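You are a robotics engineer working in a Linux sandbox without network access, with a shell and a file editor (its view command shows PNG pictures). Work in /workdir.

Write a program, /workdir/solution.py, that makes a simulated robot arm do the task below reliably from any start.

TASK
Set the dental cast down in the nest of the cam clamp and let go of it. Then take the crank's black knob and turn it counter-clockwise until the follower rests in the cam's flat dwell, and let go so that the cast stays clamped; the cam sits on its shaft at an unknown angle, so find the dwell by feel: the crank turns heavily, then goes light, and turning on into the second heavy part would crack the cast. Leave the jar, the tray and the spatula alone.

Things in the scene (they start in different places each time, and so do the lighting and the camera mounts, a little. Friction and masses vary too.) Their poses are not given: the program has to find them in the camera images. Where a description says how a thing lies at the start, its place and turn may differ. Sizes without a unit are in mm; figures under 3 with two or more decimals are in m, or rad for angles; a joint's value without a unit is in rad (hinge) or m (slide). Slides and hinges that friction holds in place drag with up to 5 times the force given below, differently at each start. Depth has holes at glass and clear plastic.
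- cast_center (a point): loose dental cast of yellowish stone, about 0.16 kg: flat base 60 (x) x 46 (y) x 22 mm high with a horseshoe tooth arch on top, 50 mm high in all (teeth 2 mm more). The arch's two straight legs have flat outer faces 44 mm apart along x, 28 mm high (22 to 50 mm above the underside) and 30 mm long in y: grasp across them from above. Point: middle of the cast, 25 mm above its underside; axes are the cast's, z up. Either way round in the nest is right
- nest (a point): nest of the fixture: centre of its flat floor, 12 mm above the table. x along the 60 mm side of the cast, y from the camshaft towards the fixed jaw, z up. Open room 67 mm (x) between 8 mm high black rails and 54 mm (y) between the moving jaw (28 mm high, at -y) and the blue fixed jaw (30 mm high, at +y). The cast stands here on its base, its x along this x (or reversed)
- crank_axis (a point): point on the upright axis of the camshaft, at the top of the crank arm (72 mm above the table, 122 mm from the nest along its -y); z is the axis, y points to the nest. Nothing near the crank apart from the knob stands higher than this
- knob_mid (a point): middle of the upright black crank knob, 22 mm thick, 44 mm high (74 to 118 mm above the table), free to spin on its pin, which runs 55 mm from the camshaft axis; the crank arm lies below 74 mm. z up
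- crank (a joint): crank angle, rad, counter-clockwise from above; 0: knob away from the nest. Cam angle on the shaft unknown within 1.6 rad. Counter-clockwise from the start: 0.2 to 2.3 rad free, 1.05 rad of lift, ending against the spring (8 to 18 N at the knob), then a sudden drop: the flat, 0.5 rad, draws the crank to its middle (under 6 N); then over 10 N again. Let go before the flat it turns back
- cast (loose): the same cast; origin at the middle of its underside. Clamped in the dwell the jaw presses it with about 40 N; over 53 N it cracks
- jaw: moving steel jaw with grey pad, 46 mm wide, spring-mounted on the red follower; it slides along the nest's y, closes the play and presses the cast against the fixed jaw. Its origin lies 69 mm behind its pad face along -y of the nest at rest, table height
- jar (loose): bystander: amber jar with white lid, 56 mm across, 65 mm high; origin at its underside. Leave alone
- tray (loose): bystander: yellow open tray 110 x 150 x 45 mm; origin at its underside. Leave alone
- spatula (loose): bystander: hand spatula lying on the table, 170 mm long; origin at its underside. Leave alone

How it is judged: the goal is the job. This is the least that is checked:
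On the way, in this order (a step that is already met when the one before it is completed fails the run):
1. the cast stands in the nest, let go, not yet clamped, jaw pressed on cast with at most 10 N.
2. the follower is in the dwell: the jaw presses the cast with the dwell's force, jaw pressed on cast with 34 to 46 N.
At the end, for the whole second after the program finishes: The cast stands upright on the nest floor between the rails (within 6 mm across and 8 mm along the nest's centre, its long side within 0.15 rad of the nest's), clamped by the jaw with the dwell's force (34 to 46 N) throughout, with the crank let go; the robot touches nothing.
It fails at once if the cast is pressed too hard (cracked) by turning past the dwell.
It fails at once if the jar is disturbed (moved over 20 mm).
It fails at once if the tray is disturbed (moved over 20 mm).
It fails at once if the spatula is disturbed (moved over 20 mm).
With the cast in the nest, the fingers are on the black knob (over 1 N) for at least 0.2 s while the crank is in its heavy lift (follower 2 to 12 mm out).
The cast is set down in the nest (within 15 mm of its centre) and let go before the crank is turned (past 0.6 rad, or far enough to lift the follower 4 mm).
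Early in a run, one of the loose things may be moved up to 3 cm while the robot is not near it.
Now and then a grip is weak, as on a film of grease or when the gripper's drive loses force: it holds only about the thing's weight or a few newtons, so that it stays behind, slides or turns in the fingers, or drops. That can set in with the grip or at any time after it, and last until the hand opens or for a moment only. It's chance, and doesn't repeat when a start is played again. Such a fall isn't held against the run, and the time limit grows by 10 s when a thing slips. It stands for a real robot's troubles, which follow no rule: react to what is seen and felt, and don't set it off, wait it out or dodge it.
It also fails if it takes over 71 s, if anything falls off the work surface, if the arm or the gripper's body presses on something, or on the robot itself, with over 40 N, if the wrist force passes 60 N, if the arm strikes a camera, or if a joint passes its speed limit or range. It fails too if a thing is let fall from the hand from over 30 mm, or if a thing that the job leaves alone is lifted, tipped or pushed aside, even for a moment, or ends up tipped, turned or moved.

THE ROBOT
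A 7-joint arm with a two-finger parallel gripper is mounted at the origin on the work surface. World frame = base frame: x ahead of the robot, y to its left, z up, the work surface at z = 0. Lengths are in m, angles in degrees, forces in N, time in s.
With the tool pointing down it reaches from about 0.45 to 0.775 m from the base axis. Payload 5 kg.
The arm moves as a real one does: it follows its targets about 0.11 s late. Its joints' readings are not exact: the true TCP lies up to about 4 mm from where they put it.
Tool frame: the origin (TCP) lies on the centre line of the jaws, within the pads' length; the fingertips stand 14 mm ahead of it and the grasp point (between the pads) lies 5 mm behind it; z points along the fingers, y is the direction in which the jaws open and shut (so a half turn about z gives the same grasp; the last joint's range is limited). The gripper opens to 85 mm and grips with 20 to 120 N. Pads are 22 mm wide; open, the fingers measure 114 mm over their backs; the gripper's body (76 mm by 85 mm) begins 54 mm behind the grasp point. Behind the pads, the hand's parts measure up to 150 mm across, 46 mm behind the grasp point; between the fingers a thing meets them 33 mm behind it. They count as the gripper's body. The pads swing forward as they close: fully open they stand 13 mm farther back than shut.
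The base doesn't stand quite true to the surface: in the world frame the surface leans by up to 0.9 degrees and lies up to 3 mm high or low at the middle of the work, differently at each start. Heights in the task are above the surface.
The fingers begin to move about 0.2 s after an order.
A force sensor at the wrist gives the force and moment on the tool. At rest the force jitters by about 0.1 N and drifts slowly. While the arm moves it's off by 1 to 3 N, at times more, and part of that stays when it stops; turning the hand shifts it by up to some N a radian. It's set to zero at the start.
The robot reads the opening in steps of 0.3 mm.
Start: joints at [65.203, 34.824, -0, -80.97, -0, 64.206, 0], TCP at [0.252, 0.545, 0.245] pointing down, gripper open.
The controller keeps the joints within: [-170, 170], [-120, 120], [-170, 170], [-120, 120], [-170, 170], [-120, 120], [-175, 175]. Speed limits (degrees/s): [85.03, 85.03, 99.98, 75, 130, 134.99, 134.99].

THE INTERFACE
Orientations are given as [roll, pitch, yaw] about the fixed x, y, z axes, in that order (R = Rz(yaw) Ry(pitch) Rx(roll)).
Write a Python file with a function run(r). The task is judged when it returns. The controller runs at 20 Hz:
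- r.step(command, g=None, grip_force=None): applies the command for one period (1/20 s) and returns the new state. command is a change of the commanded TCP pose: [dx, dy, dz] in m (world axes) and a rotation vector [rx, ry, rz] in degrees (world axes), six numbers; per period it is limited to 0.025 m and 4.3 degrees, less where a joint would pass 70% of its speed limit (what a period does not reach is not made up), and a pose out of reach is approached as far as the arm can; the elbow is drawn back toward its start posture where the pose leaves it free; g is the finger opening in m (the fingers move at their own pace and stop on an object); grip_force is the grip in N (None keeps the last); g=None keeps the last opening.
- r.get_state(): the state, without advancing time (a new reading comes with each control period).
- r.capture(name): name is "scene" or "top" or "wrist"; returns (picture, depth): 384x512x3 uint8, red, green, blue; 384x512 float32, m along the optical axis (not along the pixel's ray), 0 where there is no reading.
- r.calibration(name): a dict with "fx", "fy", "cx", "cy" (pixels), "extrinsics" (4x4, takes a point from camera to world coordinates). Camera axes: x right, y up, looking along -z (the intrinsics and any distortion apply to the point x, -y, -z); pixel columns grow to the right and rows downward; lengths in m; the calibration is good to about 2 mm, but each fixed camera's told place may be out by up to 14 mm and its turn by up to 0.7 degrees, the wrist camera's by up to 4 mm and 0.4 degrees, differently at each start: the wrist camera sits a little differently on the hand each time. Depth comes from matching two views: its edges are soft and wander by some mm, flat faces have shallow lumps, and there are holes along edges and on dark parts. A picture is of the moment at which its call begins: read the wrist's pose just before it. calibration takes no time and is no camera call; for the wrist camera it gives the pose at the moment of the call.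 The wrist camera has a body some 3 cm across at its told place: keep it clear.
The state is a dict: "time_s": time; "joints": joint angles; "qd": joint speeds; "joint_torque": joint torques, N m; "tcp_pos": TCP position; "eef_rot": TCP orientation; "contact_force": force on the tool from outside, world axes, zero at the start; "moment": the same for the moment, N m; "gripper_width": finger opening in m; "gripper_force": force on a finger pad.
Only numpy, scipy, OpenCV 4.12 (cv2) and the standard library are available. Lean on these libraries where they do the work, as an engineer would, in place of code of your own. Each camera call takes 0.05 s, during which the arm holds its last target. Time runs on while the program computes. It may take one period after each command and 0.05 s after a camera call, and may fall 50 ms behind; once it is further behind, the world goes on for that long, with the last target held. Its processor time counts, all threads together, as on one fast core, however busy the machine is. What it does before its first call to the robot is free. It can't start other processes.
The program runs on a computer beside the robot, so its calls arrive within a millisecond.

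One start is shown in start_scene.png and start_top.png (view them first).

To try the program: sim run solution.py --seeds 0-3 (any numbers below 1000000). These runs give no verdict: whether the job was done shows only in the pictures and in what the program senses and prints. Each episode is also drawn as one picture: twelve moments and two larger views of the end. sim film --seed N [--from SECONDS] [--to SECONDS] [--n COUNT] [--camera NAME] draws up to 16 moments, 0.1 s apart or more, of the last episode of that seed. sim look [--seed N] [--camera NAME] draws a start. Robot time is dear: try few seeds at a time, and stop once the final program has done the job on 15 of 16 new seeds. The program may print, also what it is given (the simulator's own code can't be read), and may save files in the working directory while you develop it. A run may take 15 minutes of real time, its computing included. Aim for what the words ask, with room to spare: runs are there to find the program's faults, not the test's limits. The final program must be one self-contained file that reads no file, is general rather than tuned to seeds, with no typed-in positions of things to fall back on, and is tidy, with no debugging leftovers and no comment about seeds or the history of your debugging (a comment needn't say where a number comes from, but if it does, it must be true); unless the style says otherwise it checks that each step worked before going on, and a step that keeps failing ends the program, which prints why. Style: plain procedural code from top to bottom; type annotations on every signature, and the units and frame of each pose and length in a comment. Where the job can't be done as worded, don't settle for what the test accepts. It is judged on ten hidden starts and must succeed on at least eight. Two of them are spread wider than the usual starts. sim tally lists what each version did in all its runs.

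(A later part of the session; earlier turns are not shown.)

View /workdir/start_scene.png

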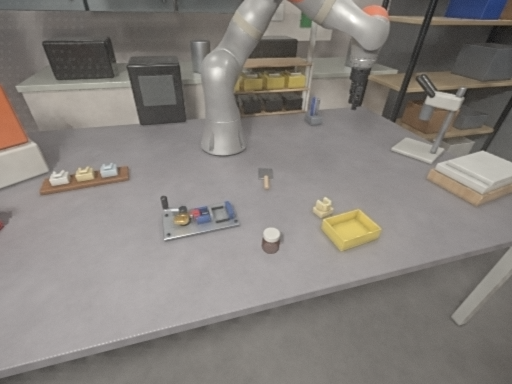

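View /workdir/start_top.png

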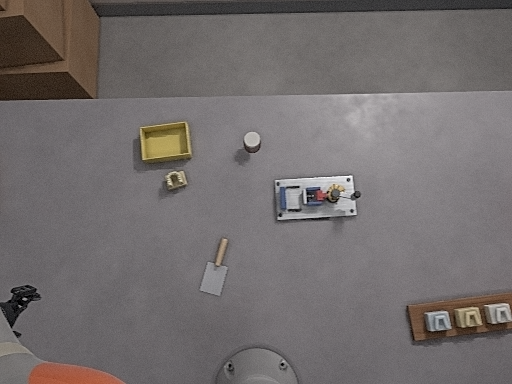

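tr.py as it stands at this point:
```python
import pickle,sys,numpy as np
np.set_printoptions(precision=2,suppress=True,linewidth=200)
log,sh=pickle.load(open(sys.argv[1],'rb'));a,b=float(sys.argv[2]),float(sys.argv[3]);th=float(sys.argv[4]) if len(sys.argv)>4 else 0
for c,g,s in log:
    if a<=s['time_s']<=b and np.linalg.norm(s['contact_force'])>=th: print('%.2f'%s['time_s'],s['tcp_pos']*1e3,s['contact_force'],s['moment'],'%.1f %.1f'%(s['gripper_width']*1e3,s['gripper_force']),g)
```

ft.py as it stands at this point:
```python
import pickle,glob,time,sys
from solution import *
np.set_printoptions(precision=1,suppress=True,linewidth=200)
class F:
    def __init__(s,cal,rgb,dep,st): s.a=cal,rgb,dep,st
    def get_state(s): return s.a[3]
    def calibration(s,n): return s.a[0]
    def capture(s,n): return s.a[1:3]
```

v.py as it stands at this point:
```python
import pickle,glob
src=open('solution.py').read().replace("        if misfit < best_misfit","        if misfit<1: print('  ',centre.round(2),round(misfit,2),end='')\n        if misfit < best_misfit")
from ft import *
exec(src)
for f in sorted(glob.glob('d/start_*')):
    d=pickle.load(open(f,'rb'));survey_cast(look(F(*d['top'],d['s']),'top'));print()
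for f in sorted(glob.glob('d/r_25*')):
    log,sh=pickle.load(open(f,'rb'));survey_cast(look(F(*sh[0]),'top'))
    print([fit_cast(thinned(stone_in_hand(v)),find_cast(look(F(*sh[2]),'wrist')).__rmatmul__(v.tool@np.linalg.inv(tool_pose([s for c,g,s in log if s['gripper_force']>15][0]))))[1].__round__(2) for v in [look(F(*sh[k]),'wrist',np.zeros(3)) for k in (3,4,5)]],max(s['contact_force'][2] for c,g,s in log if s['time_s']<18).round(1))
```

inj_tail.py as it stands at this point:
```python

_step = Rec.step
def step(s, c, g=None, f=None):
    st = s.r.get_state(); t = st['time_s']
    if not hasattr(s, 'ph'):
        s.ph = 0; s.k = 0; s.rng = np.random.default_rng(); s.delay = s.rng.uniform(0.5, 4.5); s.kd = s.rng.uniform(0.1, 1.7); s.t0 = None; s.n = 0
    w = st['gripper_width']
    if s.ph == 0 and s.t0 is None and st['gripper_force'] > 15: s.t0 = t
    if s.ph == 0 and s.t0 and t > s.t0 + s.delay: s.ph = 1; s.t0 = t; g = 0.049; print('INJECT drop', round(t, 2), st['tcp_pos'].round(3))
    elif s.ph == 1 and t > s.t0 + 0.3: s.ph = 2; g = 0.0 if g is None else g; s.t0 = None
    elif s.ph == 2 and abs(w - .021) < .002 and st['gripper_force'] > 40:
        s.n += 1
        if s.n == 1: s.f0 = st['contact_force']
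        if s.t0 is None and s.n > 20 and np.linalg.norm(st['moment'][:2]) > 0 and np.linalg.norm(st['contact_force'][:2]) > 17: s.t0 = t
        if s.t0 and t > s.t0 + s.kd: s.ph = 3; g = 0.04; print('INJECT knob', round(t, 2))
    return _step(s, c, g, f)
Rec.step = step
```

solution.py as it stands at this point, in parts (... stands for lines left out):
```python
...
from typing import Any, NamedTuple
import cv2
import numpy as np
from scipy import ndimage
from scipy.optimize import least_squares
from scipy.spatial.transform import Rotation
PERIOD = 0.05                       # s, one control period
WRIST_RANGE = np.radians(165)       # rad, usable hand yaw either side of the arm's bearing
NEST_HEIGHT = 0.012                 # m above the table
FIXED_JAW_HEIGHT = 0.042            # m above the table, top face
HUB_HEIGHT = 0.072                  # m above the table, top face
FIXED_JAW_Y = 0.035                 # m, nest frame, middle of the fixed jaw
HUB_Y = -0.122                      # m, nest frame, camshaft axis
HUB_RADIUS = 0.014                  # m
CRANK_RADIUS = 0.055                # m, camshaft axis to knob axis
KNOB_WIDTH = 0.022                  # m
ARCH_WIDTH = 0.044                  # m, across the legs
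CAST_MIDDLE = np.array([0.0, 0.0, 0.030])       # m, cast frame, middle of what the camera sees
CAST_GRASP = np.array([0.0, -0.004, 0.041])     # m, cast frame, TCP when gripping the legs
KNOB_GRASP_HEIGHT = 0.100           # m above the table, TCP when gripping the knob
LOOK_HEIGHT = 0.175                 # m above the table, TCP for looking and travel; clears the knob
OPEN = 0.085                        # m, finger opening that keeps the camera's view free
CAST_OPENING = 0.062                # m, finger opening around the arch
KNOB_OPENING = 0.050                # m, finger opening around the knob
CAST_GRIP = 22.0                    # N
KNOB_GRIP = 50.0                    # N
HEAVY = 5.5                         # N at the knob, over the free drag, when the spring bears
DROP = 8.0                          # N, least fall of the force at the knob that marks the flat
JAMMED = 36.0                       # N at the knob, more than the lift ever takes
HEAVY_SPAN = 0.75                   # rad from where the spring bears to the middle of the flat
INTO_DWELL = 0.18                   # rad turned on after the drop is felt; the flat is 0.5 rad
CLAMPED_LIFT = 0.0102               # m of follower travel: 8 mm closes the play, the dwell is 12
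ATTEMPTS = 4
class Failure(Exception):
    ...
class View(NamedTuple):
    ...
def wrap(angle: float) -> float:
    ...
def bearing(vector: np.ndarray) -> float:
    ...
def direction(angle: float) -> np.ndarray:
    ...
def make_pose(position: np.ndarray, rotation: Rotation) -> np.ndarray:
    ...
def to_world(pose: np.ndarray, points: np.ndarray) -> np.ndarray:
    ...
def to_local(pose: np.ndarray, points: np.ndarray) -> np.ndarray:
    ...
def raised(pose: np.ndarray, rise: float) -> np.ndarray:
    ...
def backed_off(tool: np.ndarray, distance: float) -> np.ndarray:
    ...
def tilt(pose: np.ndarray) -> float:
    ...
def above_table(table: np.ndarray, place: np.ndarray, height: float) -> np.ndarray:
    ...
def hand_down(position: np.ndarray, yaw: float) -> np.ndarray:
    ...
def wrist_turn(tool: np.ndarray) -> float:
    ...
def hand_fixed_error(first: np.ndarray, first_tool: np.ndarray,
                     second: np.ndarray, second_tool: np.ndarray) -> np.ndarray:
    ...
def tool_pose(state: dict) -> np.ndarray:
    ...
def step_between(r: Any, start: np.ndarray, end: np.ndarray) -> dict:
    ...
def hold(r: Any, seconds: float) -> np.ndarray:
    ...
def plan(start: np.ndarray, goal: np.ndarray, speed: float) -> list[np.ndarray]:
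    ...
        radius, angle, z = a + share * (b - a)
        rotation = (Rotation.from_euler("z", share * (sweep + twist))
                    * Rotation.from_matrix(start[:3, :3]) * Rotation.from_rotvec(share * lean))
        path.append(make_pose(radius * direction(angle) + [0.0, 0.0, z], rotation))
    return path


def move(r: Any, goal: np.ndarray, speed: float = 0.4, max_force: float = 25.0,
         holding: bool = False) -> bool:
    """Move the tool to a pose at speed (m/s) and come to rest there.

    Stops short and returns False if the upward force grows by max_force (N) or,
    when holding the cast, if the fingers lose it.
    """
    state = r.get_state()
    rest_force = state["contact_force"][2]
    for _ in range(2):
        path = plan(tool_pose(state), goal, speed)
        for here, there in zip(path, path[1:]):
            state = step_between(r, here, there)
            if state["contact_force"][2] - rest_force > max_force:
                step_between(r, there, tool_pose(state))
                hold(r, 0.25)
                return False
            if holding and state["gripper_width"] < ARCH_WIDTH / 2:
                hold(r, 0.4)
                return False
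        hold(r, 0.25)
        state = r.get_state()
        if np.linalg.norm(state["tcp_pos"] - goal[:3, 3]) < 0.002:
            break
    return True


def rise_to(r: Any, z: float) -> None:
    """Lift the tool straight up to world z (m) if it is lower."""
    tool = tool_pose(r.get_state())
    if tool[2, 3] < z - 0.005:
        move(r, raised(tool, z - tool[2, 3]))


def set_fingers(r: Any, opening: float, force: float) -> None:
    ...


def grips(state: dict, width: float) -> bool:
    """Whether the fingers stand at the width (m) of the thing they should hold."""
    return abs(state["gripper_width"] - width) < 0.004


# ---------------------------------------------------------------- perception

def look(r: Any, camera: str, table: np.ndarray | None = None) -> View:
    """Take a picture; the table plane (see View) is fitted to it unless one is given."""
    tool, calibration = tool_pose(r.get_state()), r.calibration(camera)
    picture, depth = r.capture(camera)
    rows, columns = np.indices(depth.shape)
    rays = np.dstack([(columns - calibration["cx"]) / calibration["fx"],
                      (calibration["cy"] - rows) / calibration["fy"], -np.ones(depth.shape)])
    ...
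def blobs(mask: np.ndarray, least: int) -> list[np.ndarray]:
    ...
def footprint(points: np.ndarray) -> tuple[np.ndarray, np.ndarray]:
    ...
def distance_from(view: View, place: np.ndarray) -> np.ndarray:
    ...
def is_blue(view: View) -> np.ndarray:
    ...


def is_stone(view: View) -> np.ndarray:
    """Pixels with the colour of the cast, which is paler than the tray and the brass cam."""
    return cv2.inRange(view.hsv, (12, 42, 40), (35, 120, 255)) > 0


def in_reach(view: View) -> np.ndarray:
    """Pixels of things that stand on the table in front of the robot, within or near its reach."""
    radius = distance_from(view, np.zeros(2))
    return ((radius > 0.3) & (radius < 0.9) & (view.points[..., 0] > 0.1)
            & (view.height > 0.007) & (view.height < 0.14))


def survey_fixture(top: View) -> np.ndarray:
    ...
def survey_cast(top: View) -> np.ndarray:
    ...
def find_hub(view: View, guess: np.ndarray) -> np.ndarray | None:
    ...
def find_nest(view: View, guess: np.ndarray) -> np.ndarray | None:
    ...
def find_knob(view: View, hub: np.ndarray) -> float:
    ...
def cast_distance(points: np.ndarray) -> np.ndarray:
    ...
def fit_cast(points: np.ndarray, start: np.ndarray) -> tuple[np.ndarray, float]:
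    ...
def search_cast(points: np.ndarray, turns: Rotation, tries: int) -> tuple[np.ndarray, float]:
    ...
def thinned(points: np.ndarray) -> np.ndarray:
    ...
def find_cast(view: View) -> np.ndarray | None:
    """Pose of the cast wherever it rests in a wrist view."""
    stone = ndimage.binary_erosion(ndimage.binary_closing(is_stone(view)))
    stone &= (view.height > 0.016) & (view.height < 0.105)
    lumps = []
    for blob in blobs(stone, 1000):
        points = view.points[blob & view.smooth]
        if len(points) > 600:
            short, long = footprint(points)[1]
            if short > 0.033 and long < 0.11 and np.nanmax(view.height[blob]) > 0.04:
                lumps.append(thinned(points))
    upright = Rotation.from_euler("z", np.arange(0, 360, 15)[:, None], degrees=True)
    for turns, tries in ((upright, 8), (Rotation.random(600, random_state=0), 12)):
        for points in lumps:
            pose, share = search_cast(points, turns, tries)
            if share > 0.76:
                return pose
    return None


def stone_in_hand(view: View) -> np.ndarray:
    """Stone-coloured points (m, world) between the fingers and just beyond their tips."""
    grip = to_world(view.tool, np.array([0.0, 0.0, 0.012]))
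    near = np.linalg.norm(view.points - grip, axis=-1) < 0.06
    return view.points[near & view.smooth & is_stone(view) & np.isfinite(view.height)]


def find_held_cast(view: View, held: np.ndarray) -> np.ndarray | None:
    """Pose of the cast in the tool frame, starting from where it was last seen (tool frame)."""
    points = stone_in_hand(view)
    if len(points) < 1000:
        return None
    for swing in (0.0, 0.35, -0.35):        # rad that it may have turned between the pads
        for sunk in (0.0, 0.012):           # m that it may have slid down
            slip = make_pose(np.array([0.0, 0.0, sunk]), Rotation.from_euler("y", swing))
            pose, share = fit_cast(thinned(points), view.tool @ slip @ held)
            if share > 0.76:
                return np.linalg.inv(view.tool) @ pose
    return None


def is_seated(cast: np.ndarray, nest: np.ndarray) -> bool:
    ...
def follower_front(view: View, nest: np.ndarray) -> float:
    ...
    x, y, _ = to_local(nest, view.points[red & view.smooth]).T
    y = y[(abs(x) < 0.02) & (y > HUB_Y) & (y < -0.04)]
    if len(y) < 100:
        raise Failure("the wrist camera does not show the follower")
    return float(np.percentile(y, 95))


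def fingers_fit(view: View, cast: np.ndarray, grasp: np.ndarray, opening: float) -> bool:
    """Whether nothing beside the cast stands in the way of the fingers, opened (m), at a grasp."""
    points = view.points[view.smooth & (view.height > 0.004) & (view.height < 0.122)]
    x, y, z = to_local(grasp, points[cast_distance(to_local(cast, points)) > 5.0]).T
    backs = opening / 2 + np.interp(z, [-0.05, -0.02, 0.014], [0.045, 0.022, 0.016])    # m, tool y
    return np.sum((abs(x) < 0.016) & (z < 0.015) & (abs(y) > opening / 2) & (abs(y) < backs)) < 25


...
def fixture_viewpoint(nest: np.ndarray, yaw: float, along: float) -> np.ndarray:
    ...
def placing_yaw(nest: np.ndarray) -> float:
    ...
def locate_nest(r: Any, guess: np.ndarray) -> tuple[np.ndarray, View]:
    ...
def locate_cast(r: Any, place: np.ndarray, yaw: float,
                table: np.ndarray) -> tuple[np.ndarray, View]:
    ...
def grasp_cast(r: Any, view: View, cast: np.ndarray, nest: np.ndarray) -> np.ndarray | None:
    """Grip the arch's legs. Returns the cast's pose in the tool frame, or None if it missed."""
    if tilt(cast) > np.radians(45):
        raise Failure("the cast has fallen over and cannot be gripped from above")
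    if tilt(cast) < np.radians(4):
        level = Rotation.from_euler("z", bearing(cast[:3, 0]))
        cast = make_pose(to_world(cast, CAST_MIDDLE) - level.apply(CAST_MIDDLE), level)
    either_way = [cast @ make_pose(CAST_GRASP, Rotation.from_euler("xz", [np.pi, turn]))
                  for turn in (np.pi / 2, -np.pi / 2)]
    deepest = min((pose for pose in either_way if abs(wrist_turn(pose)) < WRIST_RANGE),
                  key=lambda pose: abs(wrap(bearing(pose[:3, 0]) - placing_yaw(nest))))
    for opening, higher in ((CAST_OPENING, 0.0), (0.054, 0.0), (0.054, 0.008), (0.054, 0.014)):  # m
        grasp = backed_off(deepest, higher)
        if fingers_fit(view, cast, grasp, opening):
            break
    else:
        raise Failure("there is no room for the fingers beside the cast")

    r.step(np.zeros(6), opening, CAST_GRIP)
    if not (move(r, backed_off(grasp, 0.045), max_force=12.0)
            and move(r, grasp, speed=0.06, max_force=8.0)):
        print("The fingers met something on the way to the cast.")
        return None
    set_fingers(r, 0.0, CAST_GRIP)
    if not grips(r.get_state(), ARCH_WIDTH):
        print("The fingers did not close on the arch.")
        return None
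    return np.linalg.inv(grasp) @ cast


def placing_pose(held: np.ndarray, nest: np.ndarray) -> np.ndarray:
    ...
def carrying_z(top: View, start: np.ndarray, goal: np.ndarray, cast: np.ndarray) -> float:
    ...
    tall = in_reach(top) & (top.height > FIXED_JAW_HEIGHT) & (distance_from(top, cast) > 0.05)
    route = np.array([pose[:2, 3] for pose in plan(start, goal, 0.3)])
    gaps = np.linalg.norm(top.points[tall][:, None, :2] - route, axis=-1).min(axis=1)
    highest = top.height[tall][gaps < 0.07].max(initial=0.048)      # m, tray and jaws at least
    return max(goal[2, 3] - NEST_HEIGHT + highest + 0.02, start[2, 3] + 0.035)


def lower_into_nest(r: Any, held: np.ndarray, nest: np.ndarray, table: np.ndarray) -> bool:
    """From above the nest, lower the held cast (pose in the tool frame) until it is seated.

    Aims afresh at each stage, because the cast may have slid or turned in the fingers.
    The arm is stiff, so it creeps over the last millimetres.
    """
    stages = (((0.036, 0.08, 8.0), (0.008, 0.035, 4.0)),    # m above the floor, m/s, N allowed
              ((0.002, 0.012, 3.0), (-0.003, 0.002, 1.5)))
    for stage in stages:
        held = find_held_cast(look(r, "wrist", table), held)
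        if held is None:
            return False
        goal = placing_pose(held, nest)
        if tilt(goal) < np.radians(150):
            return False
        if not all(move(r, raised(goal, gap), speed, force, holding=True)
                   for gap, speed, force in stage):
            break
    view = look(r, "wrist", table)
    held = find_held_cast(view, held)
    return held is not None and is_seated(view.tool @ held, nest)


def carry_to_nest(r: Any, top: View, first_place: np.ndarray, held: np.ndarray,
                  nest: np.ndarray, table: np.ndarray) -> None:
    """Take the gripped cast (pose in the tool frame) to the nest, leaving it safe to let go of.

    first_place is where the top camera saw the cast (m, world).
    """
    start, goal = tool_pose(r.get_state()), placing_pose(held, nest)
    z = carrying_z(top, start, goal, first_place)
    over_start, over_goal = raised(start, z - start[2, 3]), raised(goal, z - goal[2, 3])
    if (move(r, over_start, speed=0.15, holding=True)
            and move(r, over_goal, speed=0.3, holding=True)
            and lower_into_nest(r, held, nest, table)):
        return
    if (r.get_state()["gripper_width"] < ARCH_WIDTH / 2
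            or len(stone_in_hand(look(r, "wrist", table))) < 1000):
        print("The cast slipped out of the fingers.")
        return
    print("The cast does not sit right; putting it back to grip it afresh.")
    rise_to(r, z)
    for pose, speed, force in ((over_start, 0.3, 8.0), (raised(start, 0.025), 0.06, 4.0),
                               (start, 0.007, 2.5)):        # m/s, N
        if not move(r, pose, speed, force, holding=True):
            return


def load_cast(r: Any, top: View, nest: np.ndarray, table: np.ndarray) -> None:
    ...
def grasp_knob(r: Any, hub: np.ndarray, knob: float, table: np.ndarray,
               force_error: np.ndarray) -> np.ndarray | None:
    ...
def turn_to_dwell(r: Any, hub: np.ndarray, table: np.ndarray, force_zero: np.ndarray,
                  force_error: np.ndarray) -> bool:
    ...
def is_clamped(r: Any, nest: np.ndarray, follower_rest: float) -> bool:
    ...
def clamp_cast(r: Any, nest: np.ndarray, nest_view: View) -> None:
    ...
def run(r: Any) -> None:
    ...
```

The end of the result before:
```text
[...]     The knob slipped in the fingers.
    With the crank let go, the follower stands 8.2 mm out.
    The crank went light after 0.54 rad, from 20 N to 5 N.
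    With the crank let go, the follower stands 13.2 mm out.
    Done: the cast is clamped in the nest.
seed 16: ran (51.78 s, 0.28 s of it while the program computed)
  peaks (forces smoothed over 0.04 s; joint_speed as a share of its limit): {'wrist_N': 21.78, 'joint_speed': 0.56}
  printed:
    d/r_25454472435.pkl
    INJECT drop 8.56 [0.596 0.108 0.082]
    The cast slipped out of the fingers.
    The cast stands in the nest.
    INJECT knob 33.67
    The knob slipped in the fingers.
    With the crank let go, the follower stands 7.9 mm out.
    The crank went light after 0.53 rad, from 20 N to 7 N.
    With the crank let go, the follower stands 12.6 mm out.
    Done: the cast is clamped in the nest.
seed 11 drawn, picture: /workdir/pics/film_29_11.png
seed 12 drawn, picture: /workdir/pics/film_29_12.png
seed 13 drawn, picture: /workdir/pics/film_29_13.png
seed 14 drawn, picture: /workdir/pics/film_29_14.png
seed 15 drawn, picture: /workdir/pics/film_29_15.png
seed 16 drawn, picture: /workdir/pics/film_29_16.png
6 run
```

```bash
cd /workdir; ls d/r_25376220476.pkl && python3 tr.py d/r_25376220476.pkl 10.4 12; echo; python3 tr.py d/r_25376289607.pkl 11.8 14.5 | awk 'NR%2';  python3 tr.py d/r_25376289607.pkl 0 50 26; sim film --seed 13 --from 10.6 --to 11.53 --n 8 --camera wrist
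```

```text
d/r_25376220476.pkl
10.44 [516.11   3.57 100.1 ] [ 0.02 -0.3  -2.11] [0.01 0.01 0.  ] 43.6 22.6 None
10.49 [515.76   3.65  97.15] [ 0.13 -0.43 -1.94] [0.   0.01 0.01] 43.6 22.7 None
10.54 [515.49   3.63  94.76] [-0.54 -0.31 -2.19] [-0.    0.01  0.  ] 43.6 22.7 None
10.59 [515.31   3.66  93.18] [-0.05 -0.57 -2.43] [-0.    0.01  0.01] 43.6 22.7 None
10.64 [515.22   3.65  92.31] [ 0.12 -0.45 -2.46] [0.   0.   0.01] 43.6 22.7 None
10.69 [515.22   3.64  91.96] [ 0.25 -0.25 -2.16] [-0.    0.    0.01] 43.6 22.7 None
10.74 [515.26   3.67  91.88] [ 0.18 -0.27 -2.08] [ 0. -0.  0.] 43.6 22.7 None
10.79 [515.21   3.65  91.82] [ 0.2  -0.24 -2.09] [-0.    0.01  0.01] 43.6 22.7 None
10.84 [515.23   3.63  91.8 ] [ 0.28 -0.24 -2.08] [ 0.   -0.    0.01] 43.6 22.7 None
10.89 [515.26   3.64  91.83] [ 0.11 -0.25 -2.01] [0.01 0.   0.  ] 43.6 22.7 0.049
10.94 [515.27   3.62  91.77] [ 0.11 -0.26 -1.82] [ 0.01 -0.    0.01] 43.6 22.7 None
10.99 [515.24   3.63  91.56] [ 0.12 -0.34 -1.74] [0.   0.   0.01] 43.6 22.7 None
11.04 [515.31   3.63  91.09] [ 0.1   0.11 -1.79] [ 0. -0.  0.] 43.6 22.7 None
11.09 [515.35   3.65  90.19] [-0.05  0.02  0.66] [-0.01 -0.    0.01] 48.5 0.0 None
11.14 [515.38   3.65  88.9 ] [ 0.35 -0.18 -0.  ] [-0.01  0.    0.  ] 49.1 0.0 None
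11.19 [515.35   3.64  87.36] [ 0.49 -0.31  0.06] [-0.01  0.    0.01] 49.1 0.0 None
11.24 [515.36   3.6   85.64] [0.46 0.   0.15] [-0.01  0.01  0.  ] 49.1 0.0 0.0
11.29 [515.35   3.69  83.92] [0.45 0.14 0.23] [-0. -0. -0.] 49.1 0.0 None
11.34 [515.3    3.65  82.14] [ 0.39 -0.27  0.19] [ 0.   -0.    0.01] 49.1 0.0 None
11.39 [515.36   3.61  80.45] [ 0.52 -0.38  0.13] [-0.01  0.    0.  ] 49.1 0.0 None
11.44 [515.33   3.65  78.65] [0.47 0.03 0.16] [-0.01 -0.    0.01] 43.0 0.0 None
11.49 [515.31   3.66  76.93] [-13.82   1.02  38.44] [0.3  2.52 0.02] 35.9 21.6 None

11.83 [449.55 -61.32  83.11] [ 0.29 -0.03 -1.52] [ 0.01 -0.    0.01] 43.6 22.7 None
11.93 [449.5  -61.35  83.05] [ 0.05 -0.04 -1.54] [-0.    0.01 -0.  ] 43.6 22.6 None
12.03 [449.53 -61.32  83.01] [ 0.06 -0.05 -1.34] [ 0.    0.   -0.01] 43.6 22.6 0.049
12.13 [449.59 -61.38  82.36] [ 0.22  0.1  -0.91] [-0.  0. -0.] 43.6 22.6 None
12.23 [449.63 -61.36  80.29] [ 0.13 -0.04  0.38] [-0.   -0.01 -0.  ] 48.5 0.0 None
12.33 [449.6  -61.35  77.21] [ 0.12 -0.27  0.11] [0. 0. 0.] 49.1 0.0 None
12.43 [449.58 -61.35  73.95] [0.1  0.02 0.1 ] [-0.01  0.   -0.  ] 49.1 0.0 None
12.53 [449.63 -61.36  70.69] [-0.49 -0.59  0.45] [-0.  0. -0.] 49.1 0.0 None
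12.63 [449.69 -61.34  67.84] [-6.56  1.09 38.17] [ 0.32  1.41 -0.01] 43.0 21.2 None
12.73 [449.67 -61.32  68.58] [ 0.18 -0.17 -1.56] [-0.01 -0.01 -0.  ] 43.0 22.6 None
12.83 [449.68 -61.31  68.98] [ 0.13 -0.09 -1.51] [-0.01 -0.   -0.  ] 43.0 22.6 None
12.98 [449.62 -61.34  69.01] [ 0.05 -0.07 -1.6 ] [-0.01 -0.   -0.01] 43.0 22.6 0.056
13.08 [449.67 -61.35  69.06] [ 0.04 -0.02 -1.68] [ 0.  0. -0.] 43.0 22.6 0.056
13.18 [449.63 -61.32  69.05] [0.16 0.05 0.17] [-0.  0.  0.] 48.8 0.0 0.056
13.28 [449.69 -61.34  69.08] [ 0.12 -0.04  0.06] [-0.01  0.   -0.  ] 56.0 0.0 0.056
13.38 [449.73 -61.32  69.07] [ 0.16 -0.1  -0.03] [ 0.  0. -0.] 56.0 0.0 None
13.48 [449.69 -61.33  69.31] [ 0.04 -0.35 -0.82] [-0.01  0.   -0.01] 56.0 0.0 None
13.58 [449.54 -61.31  72.97] [-0.03 -0.35 -1.82] [-0.    0.01  0.  ] 56.0 0.0 None
13.68 [449.55 -61.31  84.61] [-0.33 -0.21 -1.18] [-0.01  0.01 -0.  ] 56.0 0.0 None
13.78 [449.67 -61.38 101.63] [-0.11  0.59  0.38] [-0. -0. -0.] 56.0 0.0 None
13.88 [449.8 -61.4 119.8] [ 1.33  0.07 -0.03] [-0.    0.01 -0.  ] 56.0 0.0 None
13.98 [449.83 -61.38 138.08] [0.76 0.08 0.48] [-0. -0.  0.] 56.0 0.0 None
14.08 [449.86 -61.4  155.1 ] [-0.59  0.64  1.87] [-0. -0. -0.] 56.0 0.0 None
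14.18 [449.95 -61.36 165.95] [-0.01 -0.47  1.71] [-0.  0. -0.] 56.0 0.0 None
14.28 [449.84 -61.38 169.21] [0.05 0.17 0.46] [ 0. -0. -0.] 56.0 0.0 None
14.38 [449.75 -61.33 169.62] [ 0.03 -0.05  0.01] [-0.01  0.   -0.  ] 56.0 0.0 None
14.48 [449.73 -61.35 169.66] [-0.02 -0.02  0.1 ] [-0.  0.  0.] 56.0 0.0 0.085
12.58 [449.61 -61.33  69.02] [-7.28  0.38 29.84] [ 0.18  1.1  -0.02] 43.3 15.7 None
12.63 [449.69 -61.34  67.84] [-6.56  1.09 38.17] [ 0.32  1.41 -0.01] 43.0 21.2 None
picture: /workdir/pics/part_0_13.png
```

```bash
cd /workdir; python3 - <<'E'
s=open('solution.py').read()
def rep(a,b):
    global s
    assert s.count(a)==1,a
    s=s.replace(a,b)
def cut(a,b,new):
    global s
    i=s.index(a); j=s.index(b,i) if b else len(s)
    s=s[:i]+new+s[j:]
cut("def move(","def rise_to",'''def move(r: Any, goal: np.ndarray, speed: float = 0.4, max_force: float = 25.0,
         max_slip: float = np.inf) -> bool:
    """Move the tool to a pose at speed (m/s) and come to rest there.

    Stops short and returns False if the upward force grows by max_force (N)
    or the finger opening changes by max_slip (m).
    """
    state = rest = r.get_state()
    for _ in range(2):
        path = plan(tool_pose(state), goal, speed)
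        for here, there in zip(path, path[1:]):
            state = step_between(r, here, there)
            if (state["contact_force"][2] - rest["contact_force"][2] > max_force
                    or abs(state["gripper_width"] - rest["gripper_width"]) > max_slip):
                if speed < 0.1:     # slow enough to cancel the arm's lag without a jolt
                    step_between(r, there, tool_pose(state))
                hold(r, 0.4)
                return False
        hold(r, 0.25)
        state = r.get_state()
        if np.linalg.norm(state["tcp_pos"] - goal[:3, 3]) < 0.002:
            break
    return True


''')
rep('''

# ---------------------------------------------------------------- perception''','''

def is_empty(r: Any) -> bool:
    """Whether the fingers have closed too far to have the cast between them."""
    return r.get_state()["gripper_width"] < ARCH_WIDTH / 2


# ---------------------------------------------------------------- perception''')
rep("(12, 42, 40)","(12, 32, 40)")
rep('''def in_reach''','''def stone_faces(view: View) -> np.ndarray:
    """Stone-coloured pixels of a close view, without the fringe that bleeds onto other things."""
    return ndimage.binary_erosion(ndimage.binary_closing(is_stone(view) & (view.hsv[..., 1] > 41)))


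def in_reach''')
rep('''    stone = ndimage.binary_erosion(ndimage.binary_closing(is_stone(view)))
    stone &= (view.height > 0.016) & (view.height < 0.105)
''','''    stone = stone_faces(view) & (view.height > 0.016) & (view.height < 0.105)
''')
rep("near & view.smooth & is_stone(view) &","near & view.smooth & stone_faces(view) &")
rep('''            if share > 0.76:
                return np.linalg.inv''','''            if share > 0.74:
                return np.linalg.inv''')
rep("None, 0.7\n","None, 0.6\n")
cut("def lower_into_nest","def carry_to_nest",'''def lower_into_nest(r: Any, held: np.ndarray, nest: np.ndarray, table: np.ndarray) -> bool:
    """From above the nest, lower the held cast (pose in the tool frame) until it is seated.

    The arm is stiff, so it creeps over the last millimetres. It stops whenever the cast's weight
    goes or the fingers move, and aims afresh, since the cast may have slid or turned in them.
    """
    for stop in range(7):
        view = look(r, "wrist", table)
        held = find_held_cast(view, held)
        if held is None:
            return False
        if is_seated(view.tool @ held, nest):
            return True
        goal = placing_pose(held, nest)
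        if is_empty(r) or tilt(goal) < np.radians(150):
            return False
        gap = view.tool[2, 3] - goal[2, 3]      # m, cast above the floor
        legs = []                               # (m above the floor, m/s, N allowed)
        if gap > 0.038 or np.linalg.norm((view.tool - goal)[:2, 3]) > 0.002:
            legs.append((min(gap + 0.003, 0.036), 0.05, 6.0))
        touch = 1.3 + 0.3 * stop                # N, grows in case the sensor's drift stopped it
        legs += [(0.008, 0.02, touch)] if gap > 0.012 else [(0.002, 0.008, touch),
                                                            (-0.003, 0.002, touch)]
        for clearance, speed, force in legs:
            if not move(r, raised(goal, clearance), speed, force, max_slip=0.0015):
                break
    return False


''')
rep('''    if (move(r, over_start, speed=0.15, holding=True)
            and move(r, over_goal, speed=0.3, holding=True)
''','''    if (move(r, over_start, speed=0.15, max_slip=0.02)
            and move(r, over_goal, speed=0.3, max_slip=0.02)
''')
rep('''    if (r.get_state()["gripper_width"] < ARCH_WIDTH / 2
            or len(stone_in_hand(look(r, "wrist", table))) < 1000):''','''    if is_empty(r) or len(stone_in_hand(look(r, "wrist", table))) < 1000:''')
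rep("speed, force, holding=True):","speed, force, max_slip=0.005):")
rep("(raised(start, 0.025), 0.06, 4.0),\n                               (start, 0.007, 2.5)","(raised(start, 0.028), 0.06, 4.0),\n                               (start, 0.007, 2.0)")
open('solution.py','w').write(s)
E
grep -n holding solution.py
cat > mg.py <<'E'
from ft import *
for f in sorted(glob.glob('d/r_25*')):
    log,sh=pickle.load(open(f,'rb'))
    L=[s for c,g,s in log]; i0=[i for i,s in enumerate(L) if s['gripper_force']>40 and abs(s['gripper_width']-.021)<.002]
    if not i0: continue
    i=i0[0]; j=i
    while j+1 in i0: j+=1
    F0=L[i-10]['contact_force']; e=[];a=[]
    for s in L[i:j]:
        T=tool_pose(s); e.append((s['contact_force']-F0)@T[:3,1]); a.append(bearing(T[:3,0]))
    e=np.array(e);a=np.unwrap(a); e-=np.median(e[8:14])-6.8
    m=np.array([np.median(e[max(0,k-2):k+1]) for k in range(len(e))]);lev=np.maximum.accumulate(np.convolve(e,np.ones(6)/6)[:len(e)])
    h=np.argmax(m>13.5); d=h+np.argmax(m[h:]<.4*lev[h:])
    if d>h+10: print(f,'span %.2f ratio %.2f dip %.1f after %.2f min %.1f end %.1f'%(a[d]-a[h],(m/lev)[h:d-4].min(),(lev-m)[h:d-4].max(),a[-1]-a[d],m[d:].min(),m[-12:-8].mean()))
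E
python3 mg.py
sed -i 's/s.delay = s.rng.uniform(0.5, 4.5)/s.delay = DELAY/' inj_tail.py
cat > mkinj.sh <<'E'
(cat solution.py rec_tail.py; echo "DELAY=$1"; cat inj_tail.py | sed "$2") > inj.py
E
bash mkinj.sh 0 's/s.ph == 0 and s.t0 and t > s.t0 + s.delay/s.ph == 0 and s.t0 and t > s.t0 + 2.5 and st["tcp_pos"][2] < s.zz/; s/s.n = 0/s.n = 0; s.zz = s.rng.uniform(.075,.112)/; s/s.ph == 2 and abs/s.ph == 9 and abs/'; sim run inj.py --seeds 13,17,18,19
```

```text
d/r_25108573818.pkl span 0.46 ratio 0.87 dip 2.4 after 0.17 min -1.1 end 2.2
d/r_25109013868.pkl span 0.44 ratio 0.74 dip 4.8 after 0.17 min -2.6 end 0.2
d/r_25109973138.pkl span 0.50 ratio 0.75 dip 5.3 after 0.17 min -1.5 end 4.9
d/r_25110607869.pkl span 0.49 ratio 0.74 dip 4.2 after 0.19 min -2.9 end 1.8
d/r_25188906891.pkl span 0.47 ratio 0.83 dip 3.4 after 0.16 min 1.1 end 3.7
d/r_25194810873.pkl span 0.48 ratio 0.82 dip 3.2 after 0.19 min -1.1 end 3.7
d/r_25195962206.pkl span 0.53 ratio 0.81 dip 4.6 after 0.16 min -0.2 end 6.4
d/r_25211935024.pkl span 0.49 ratio 0.93 dip 1.5 after 0.16 min -1.1 end 0.8
seed 13: ran (30.42 s, 0.28 s of it while the program computed)
  peaks (forces smoothed over 0.04 s; joint_speed as a share of its limit): {'wrist_N': 22.67, 'joint_speed': 0.51}
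  printed:
    d/r_25593565899.pkl
    INJECT drop 11.17 [0.515 0.003 0.09 ]
    The cast slipped out of the fingers.
    The cast stands in the nest.
    The crank went light after 2.00 rad, from 21 N to 1 N.
    With the crank let go, the follower stands 12.9 mm out.
    Done: the cast is clamped in the nest.
seed 17: ran (33.17 s, 0.42 s of it while the program computed)
  peaks (forces smoothed over 0.04 s; joint_speed as a share of its limit): {'wrist_N': 19.74, 'joint_speed': 0.54}
  printed:
    d/r_25593846813.pkl
    INJECT drop 12.9 [ 0.661 -0.134  0.091]
    The cast slipped out of the fingers.
    The cast stands in the nest.
    The crank went light after 2.61 rad, from 19 N to -7 N.
    With the crank let go, the follower stands 12.5 mm out.
    Done: the cast is clamped in the nest.
seed 18: ran (31.99 s, 0.34 s of it while the program computed)
  peaks (forces smoothed over 0.04 s; joint_speed as a share of its limit): {'wrist_N': 21.26, 'joint_speed': 0.52}
  printed:
    d/r_25593832080.pkl
    INJECT drop 12.45 [ 0.564 -0.063  0.081]
    The cast stands in the nest.
    The crank went light after 2.31 rad, from 20 N to 3 N.
    With the crank let go, the follower stands 12.6 mm out.
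    Done: the cast is clamped in the nest.
seed 19: ran (32.58 s, 0.38 s of it while the program computed)
  peaks (forces smoothed over 0.04 s; joint_speed as a share of its limit): {'wrist_N': 20.58, 'joint_speed': 0.51}
  printed:
    d/r_25593914591.pkl
    INJECT drop 11.63 [ 0.591 -0.001  0.083]
    The cast slipped out of the fingers.
    The cast stands in the nest.
    The crank went light after 3.20 rad, from 19 N to 2 N.
    With the crank let go, the follower stands 13.0 mm out.
    Done: the cast is clamped in the nest.
seed 13 drawn, picture: /workdir/pics/film_33_13.png
seed 17 drawn, picture: /workdir/pics/film_33_17.png
seed 18 drawn, picture: /workdir/pics/film_33_18.png
seed 19 drawn, picture: /workdir/pics/film_33_19.png
4 run
```

```bash
cd /workdir; cat > inj2.py <<'E'

_lower = lower_into_nest; _carry = carry_to_nest; ST = {'n': 0, 'nest': None}
def carry_to_nest(r, top, fp, held, nest, table):
    ST['nest'] = nest; _carry(r, top, fp, held, nest, table)
def lower_into_nest(*a):
    ST['n'] += 1
    return False if (PUTBACK and ST['n'] == 1) else _lower(*a)
_step = Rec.step
def step(s, c, g=None, f=None):
    st = s.r.get_state(); t = st['time_s']
    if not hasattr(s, 'ph'): s.ph = 9 if PUTBACK else 0; s.d = np.random.default_rng().uniform(.08, .125)
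    if s.ph == 0 and ST['nest'] is not None and np.linalg.norm((st['tcp_pos'] - ST['nest'][:3, 3])[:2]) < s.d: s.ph = 1; s.t0 = t; g = .049; print('INJECT', round(t, 2), round(s.d, 3))
    elif s.ph == 1 and t > s.t0 + .2: s.ph = 2; g = 0.0
    return _step(s, c, g, f)
Rec.step = step
E
(cat solution.py rec_tail.py inj2.py; echo PUTBACK=False) > inj.py;  sim run inj.py --seeds 20-23; (cat solution.py rec_tail.py inj2.py; echo PUTBACK=True) > inj.py;  sim run inj.py --seeds 24
```

```text
seed 20: ran (14.42 s, 0.22 s of it while the program computed)
  peaks (forces smoothed over 0.04 s; joint_speed as a share of its limit): {'wrist_N': 6.31, 'joint_speed': 0.48}
  printed:
    d/r_25670802801.pkl
    INJECT 10.08 0.101
    The cast slipped out of the fingers.
    Stopped: the cast has fallen over and cannot be gripped from above.
seed 21: ran (49.57 s, 0.17 s of it while the program computed)
  peaks (forces smoothed over 0.04 s; joint_speed as a share of its limit): {'wrist_N': 21.46, 'joint_speed': 0.53}
  printed:
    d/r_25670815181.pkl
    The cast slipped out of the fingers.
    INJECT 15.82 0.086
    The cast slipped out of the fingers.
    The cast stands in the nest.
    The crank went light after 2.12 rad, from 20 N to -3 N.
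    With the crank let go, the follower stands 12.9 mm out.
    Done: the cast is clamped in the nest.
seed 22: ran (14.07 s, 0.33 s of it while the program computed)
  peaks (forces smoothed over 0.04 s; joint_speed as a share of its limit): {'wrist_N': 3.85, 'joint_speed': 0.5}
  printed:
    d/r_25671776063.pkl
    INJECT 9.62 0.122
    The cast slipped out of the fingers.
    Stopped: the cast has fallen over and cannot be gripped from above.
seed 23: ran (14.15 s, 0.55 s of it while the program computed)
  peaks (forces smoothed over 0.04 s; joint_speed as a share of its limit): {'wrist_N': 4.24, 'joint_speed': 0.55}
  printed:
    d/r_25671782367.pkl
    INJECT 9.57 0.111
    The cast slipped out of the fingers.
    Stopped: the cast has fallen over and cannot be gripped from above.
seed 20 drawn, picture: /workdir/pics/film_37_20.png
seed 21 drawn, picture: /workdir/pics/film_37_21.png
seed 22 drawn, picture: /workdir/pics/film_37_22.png
seed 23 drawn, picture: /workdir/pics/film_37_23.png
4 run
seed 24: ran (49.4 s)
  peaks (forces smoothed over 0.04 s; joint_speed as a share of its limit): {'wrist_N': 24.09, 'joint_speed': 0.53}
  printed:
    d/r_25824237938.pkl
    The cast does not sit right; putting it back to grip it afresh.
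    The cast stands in the nest.
    The crank went light after 2.37 rad, from 21 N to 0 N.
    With the crank let go, the follower stands 12.6 mm out.
    Done: the cast is clamped in the nest.
seed 24 drawn, picture: /workdir/pics/film_38_24.png
1 run
```

```bash
cd /workdir; cat > v.py <<'E'
from ft import *
ims=[]
for f in ['25670802801','25671776063','25671782367']:
    log,sh=pickle.load(open('d/r_%s.pkl'%f,'rb'));g=survey_fixture(look(F(*sh[0]),'top'));n=find_nest(look(F(*sh[1]),'wrist'),g)
    v=look(F(*sh[-1]),'wrist');c=find_cast(v);l=np.linalg.inv(n)@c;print(to_world(l,CAST_MIDDLE)*1e3,np.degrees(tilt(l)),'up in cast frame',(l[2,:3]*100),len(sh))
    ims.append(sh[-1][1])
cv2.imwrite('a.png',np.hstack(ims)[...,::-1])
E
python3 v.py; python3 tr.py d/r_25670815181.pkl 6.5 10.5 | awk 'NR%2'
```

View /workdir/a.png

```text
[ 0.1 -7.3 39.5] 52.89525716732873 up in cast frame [ 13.7 -78.6  60.3] 5
[ 25.1 -11.5  42.1] 58.910867303530466 up in cast frame [-28.  -80.9  51.6] 5
[-1.6 -6.7 37. ] 49.854472539335625 up in cast frame [ -0.1 -76.4  64.5] 5
6.52 [578.05 226.46  65.92] [-0.18 -0.03  0.23] [-0.01 -0.01 -0.01] 62.0 0.0 None
6.62 [578.07 226.47  60.29] [-0.11  0.48 -0.2 ] [-0.01 -0.01 -0.03] 62.0 0.0 None
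6.72 [578.04 226.51  54.68] [-0.59  0.1   0.18] [-0.01 -0.01 -0.02] 62.0 0.0 None
6.82 [578.08 226.46  49.13] [-0.57  0.35 -0.38] [-0.02 -0.01 -0.01] 62.0 0.0 None
6.92 [578.05 226.41  44.6 ] [-0.44  0.61 -0.97] [-0.01 -0.01 -0.01] 62.0 0.0 None
7.02 [578.   226.42  42.52] [-0.2   0.6  -0.28] [-0.02 -0.01 -0.02] 62.0 0.0 None
7.12 [578.05 226.47  42.18] [-0.35  0.18 -0.02] [-0.02 -0.01 -0.02] 62.0 0.0 None
7.22 [578.04 226.43  42.11] [-0.37  0.21  0.2 ] [-0.01 -0.01 -0.01] 62.0 0.0 None
7.32 [578.04 226.47  42.12] [-0.17  0.21  0.1 ] [-0.01 -0.01 -0.01] 62.0 0.0 0.0
7.42 [578.04 226.46  42.13] [-0.33  0.21  0.17] [-0.01 -0.   -0.01] 62.0 0.0 0.0
7.52 [578.05 226.42  42.1 ] [-0.37  0.19  0.06] [-0.01 -0.01 -0.01] 48.8 0.0 0.0
7.62 [578.18 226.46  42.27] [-0.25  0.23  4.09] [-0.11  0.09 -0.01] 43.6 22.3 0.0
7.72 [578.17 226.5   42.28] [-0.11  0.24  3.53] [-0.08  0.05 -0.01] 43.6 22.3 None
7.82 [577.96 226.44  43.04] [-0.83  0.26 -2.17] [ 0.01 -0.03 -0.01] 43.9 9.9 None
7.92 [577.87 226.42  48.64] [ 0.33  0.83 -1.63] [ 0.   -0.01 -0.02] 43.9 4.8 None
8.02 [577.95 226.39  60.06] [-0.56 -0.27 -0.58] [-0.05  0.03 -0.02] 43.9 2.5 None
8.12 [578.08 226.43  73.67] [-0.6   0.8  -1.17] [-0.01 -0.01 -0.02] 32.7 0.0 None
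8.22 [578.1  226.46  87.53] [0.63 0.46 0.08] [-0.01 -0.01 -0.01] 16.9 0.0 None
8.32 [578.31 226.55  98.44] [0.4  0.3  2.12] [-0.   -0.02 -0.02] 1.1 0.0 None
8.42 [578.22 226.5  100.56] [-0.33  0.08  0.24] [-0.01 -0.01 -0.02] 0.0 0.0 None
8.52 [578.07 226.48 100.68] [-0.5   0.25 -0.04] [-0.01 -0.01 -0.01] 0.0 0.0 None
8.62 [578.06 226.46 100.66] [-0.43  0.15 -0.02] [-0.   -0.01 -0.02] 0.0 0.0 None
8.72 [578.05 226.45 100.66] [-0.46  0.1  -0.02] [-0.   -0.01 -0.02] 0.0 0.0 0.056
8.82 [578.06 226.46 100.7 ] [-0.41  0.21 -0.13] [-0.01 -0.01 -0.02] 0.0 0.0 0.056
8.92 [578.07 226.43 100.67] [-0.46  0.1   0.09] [-0.01 -0.01 -0.02] 13.2 0.0 0.056
9.02 [578.05 226.47 100.68] [-0.38  0.28  0.1 ] [-0.01 -0.01 -0.01] 28.4 0.0 0.056
9.12 [578.11 226.48 100.71] [-0.42  0.15 -0.03] [-0.01 -0.01 -0.02] 43.3 0.0 None
9.22 [578.09 226.49 100.71] [-0.41  0.28  0.03] [-0.   -0.01 -0.02] 55.7 0.0 None
9.32 [578.06 226.44 100.63] [-0.53  0.2  -0.05] [-0.01 -0.01 -0.01] 56.0 0.0 None
9.42 [578.04 226.46 100.93] [-0.34  0.24 -1.02] [-0.   -0.01 -0.02] 56.0 0.0 None
9.52 [577.92 226.42 104.56] [ 0.26  0.24 -1.97] [-0.01 -0.01 -0.02] 56.0 0.0 None
9.62 [577.91 226.39 116.24] [ 0.17  0.5  -1.18] [-0.01 -0.   -0.01] 56.0 0.0 None
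9.72 [578.03 226.5  133.42] [0.27 0.45 0.06] [-0.   -0.02 -0.02] 56.0 0.0 None
9.82 [578.14 226.53 151.53] [ 0.43  0.42 -0.03] [-0.   -0.01 -0.02] 56.0 0.0 None
9.92 [578.25 226.51 166.23] [ 0.41 -0.33  1.62] [-0.01 -0.01 -0.01] 56.0 0.0 None
10.02 [578.25 226.55 172.94] [-0.25  0.3   0.91] [-0.01 -0.01 -0.01] 56.0 0.0 None
10.12 [578.13 226.47 174.19] [-0.35  0.23  0.23] [-0.01 -0.01 -0.01] 56.0 0.0 None
10.22 [578.08 226.48 174.27] [-0.38  0.19  0.1 ] [-0.01 -0.01 -0.01] 56.0 0.0 None
10.32 [578.06 226.44 174.22] [-0.43  0.4   0.12] [-0.01 -0.01 -0.01] 56.0 0.0 None
10.42 [578.1  226.5  173.36] [-0.32  0.53  1.37] [-0.01 -0.01 -0.01] 56.0 0.0 None
```

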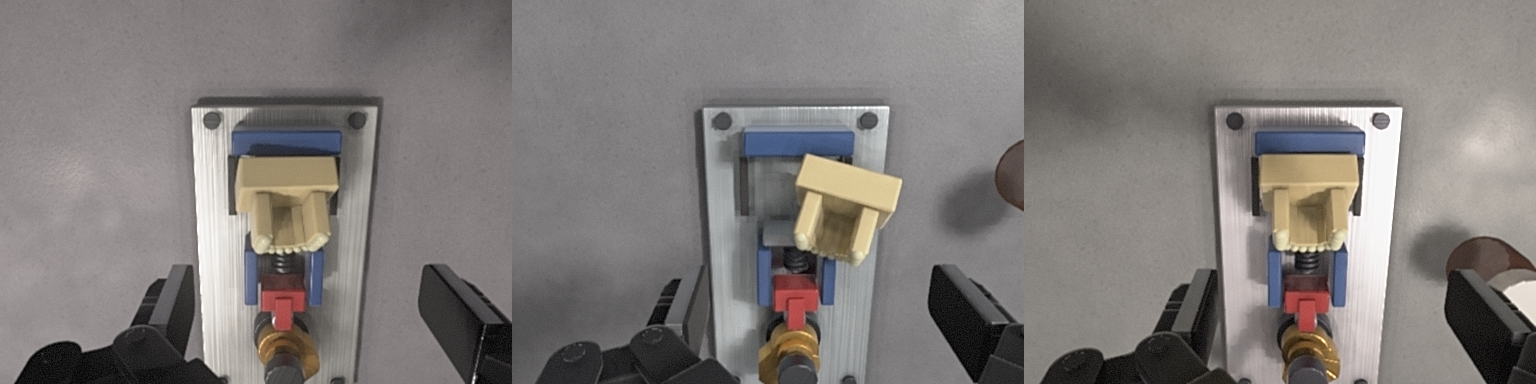

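```bash
cd /workdir; python3 - <<'E'
s=open('solution.py').read()
def rep(a,b):
    global s
    assert s.count(a)==1,a
    s=s.replace(a,b)
def cut(a,b,new):
    global s
    i=s.index(a); j=s.index(b,i) if b else len(s)
    s=s[:i]+new+s[j:]
cut("def fingers_fit","# ------",'''def hand_fits(view: View, cast: np.ndarray, grasp: np.ndarray, opening: float) -> bool:
    """Whether nothing but the cast is seen where the hand, opened (m), would be at a grasp."""
    points = view.points[view.smooth & (view.height < 0.122)]
    x, y, z = to_local(grasp, points[cast_distance(to_local(cast, points)) > 5.0]).T    # m, tool
    backs = opening / 2 + np.interp(z, [-0.05, -0.02, 0.014], [0.045, 0.022, 0.016])
    fingers = (abs(x) < 0.016) & (z < 0.015) & (abs(y) > opening / 2) & (abs(y) < backs)
    body = (abs(x) < 0.048) & (abs(y) < 0.075) & (z < -0.048)
    camera = (x > 0.0) & (x < 0.105) & (abs(y) < 0.045) & (z < -0.103)
    return np.sum(fingers | body | camera) < 25


''')
rep("if fingers_fit(","if hand_fits(")
rep("no room for the fingers","no room for the hand")
cut('''    """Grip the arch's legs.''',"    deepest =",'''    """Grip the arch's legs. Returns the cast's pose in the tool frame, or None if it missed.

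    If the cast has tipped about its long side, the hand leans by half of that now
    and by the other half, the opposite way, when it sets the cast down.
    """
    if tilt(cast) < np.radians(4):
        level = Rotation.from_euler("z", bearing(cast[:3, 0]))
        cast = make_pose(to_world(cast, CAST_MIDDLE) - level.apply(CAST_MIDDLE), level)
    tipped = np.arctan2(cast[2, 1], cast[2, 2])     # rad, about the cast's x
    if abs(tipped) > np.radians(100) or abs(cast[2, 0]) > np.sin(np.radians(40)):
        raise Failure("the cast lies on its end or its teeth, where its legs cannot be gripped")
    lean = -tipped / 2 if abs(tipped) > np.radians(20) else 0.0     # rad, hand against the cast
    point = CAST_GRASP + [0.0, 0.0, 0.005 * abs(lean)]      # m, keeps the pads' corners off the base
    either_way = [cast @ make_pose(point, Rotation.from_euler("xzx", [np.pi, turn, lean]))
                  for turn in (np.pi / 2, -np.pi / 2)]
''')
rep("tilt(goal) < np.radians(150)","tilt(goal) < np.radians(128)")
open('solution.py','w').write(s)
E
(cat solution.py rec_tail.py inj2.py; echo PUTBACK=False) | sed 's/uniform(.08, .125)/uniform(.1, .15)/' > inj.py;  sim run inj.py --seeds 20,22,23,25
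```

```text
seed 20: ran (45.97 s, 1.02 s of it while the program computed)
  peaks (forces smoothed over 0.04 s; joint_speed as a share of its limit): {'wrist_N': 21.46, 'joint_speed': 0.51}
  printed:
    d/r_25993021278.pkl
    INJECT 10.0 0.1
    The cast slipped out of the fingers.
    The cast stands in the nest.
    The crank went light after 2.19 rad, from 20 N to -6 N.
    With the crank let go, the follower stands 13.0 mm out.
    Done: the cast is clamped in the nest.
seed 22: ran (41.98 s, 0.43 s of it while the program computed)
  peaks (forces smoothed over 0.04 s; joint_speed as a share of its limit): {'wrist_N': 22.59, 'joint_speed': 0.52}
  printed:
    d/r_25992898890.pkl
    INJECT 9.62 0.111
    The cast slipped out of the fingers.
    The cast stands in the nest.
    The crank went light after 2.90 rad, from 21 N to 6 N.
    With the crank let go, the follower stands 13.0 mm out.
    Done: the cast is clamped in the nest.
seed 23: ran (29.02 s, 0.22 s of it while the program computed)
  peaks (forces smoothed over 0.04 s; joint_speed as a share of its limit): {'wrist_N': 22.53, 'joint_speed': 0.55}
  printed:
    d/r_25992884650.pkl
    INJECT 9.3 0.133
    The cast slipped out of the fingers.
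    The cast stands in the nest.
    The crank went light after 2.30 rad, from 21 N to 5 N.
    With the crank let go, the follower stands 13.2 mm out.
    Done: the cast is clamped in the nest.
seed 25: ran (42.65 s, 0.05 s of it while the program computed)
  peaks (forces smoothed over 0.04 s; joint_speed as a share of its limit): {'wrist_N': 19.85, 'joint_speed': 0.52}
  printed:
    d/r_25994303476.pkl
    INJECT 9.5 0.134
    The cast slipped out of the fingers.
    The cast stands in the nest.
    The crank went light after 2.97 rad, from 18 N to 5 N.
    With the crank let go, the follower stands 13.0 mm out.
    Done: the cast is clamped in the nest.
seed 20 drawn, picture: /workdir/pics/film_42_20.png
seed 22 drawn, picture: /workdir/pics/film_42_22.png
seed 23 drawn, picture: /workdir/pics/film_42_23.png
seed 25 drawn, picture: /workdir/pics/film_42_25.png
4 run
```

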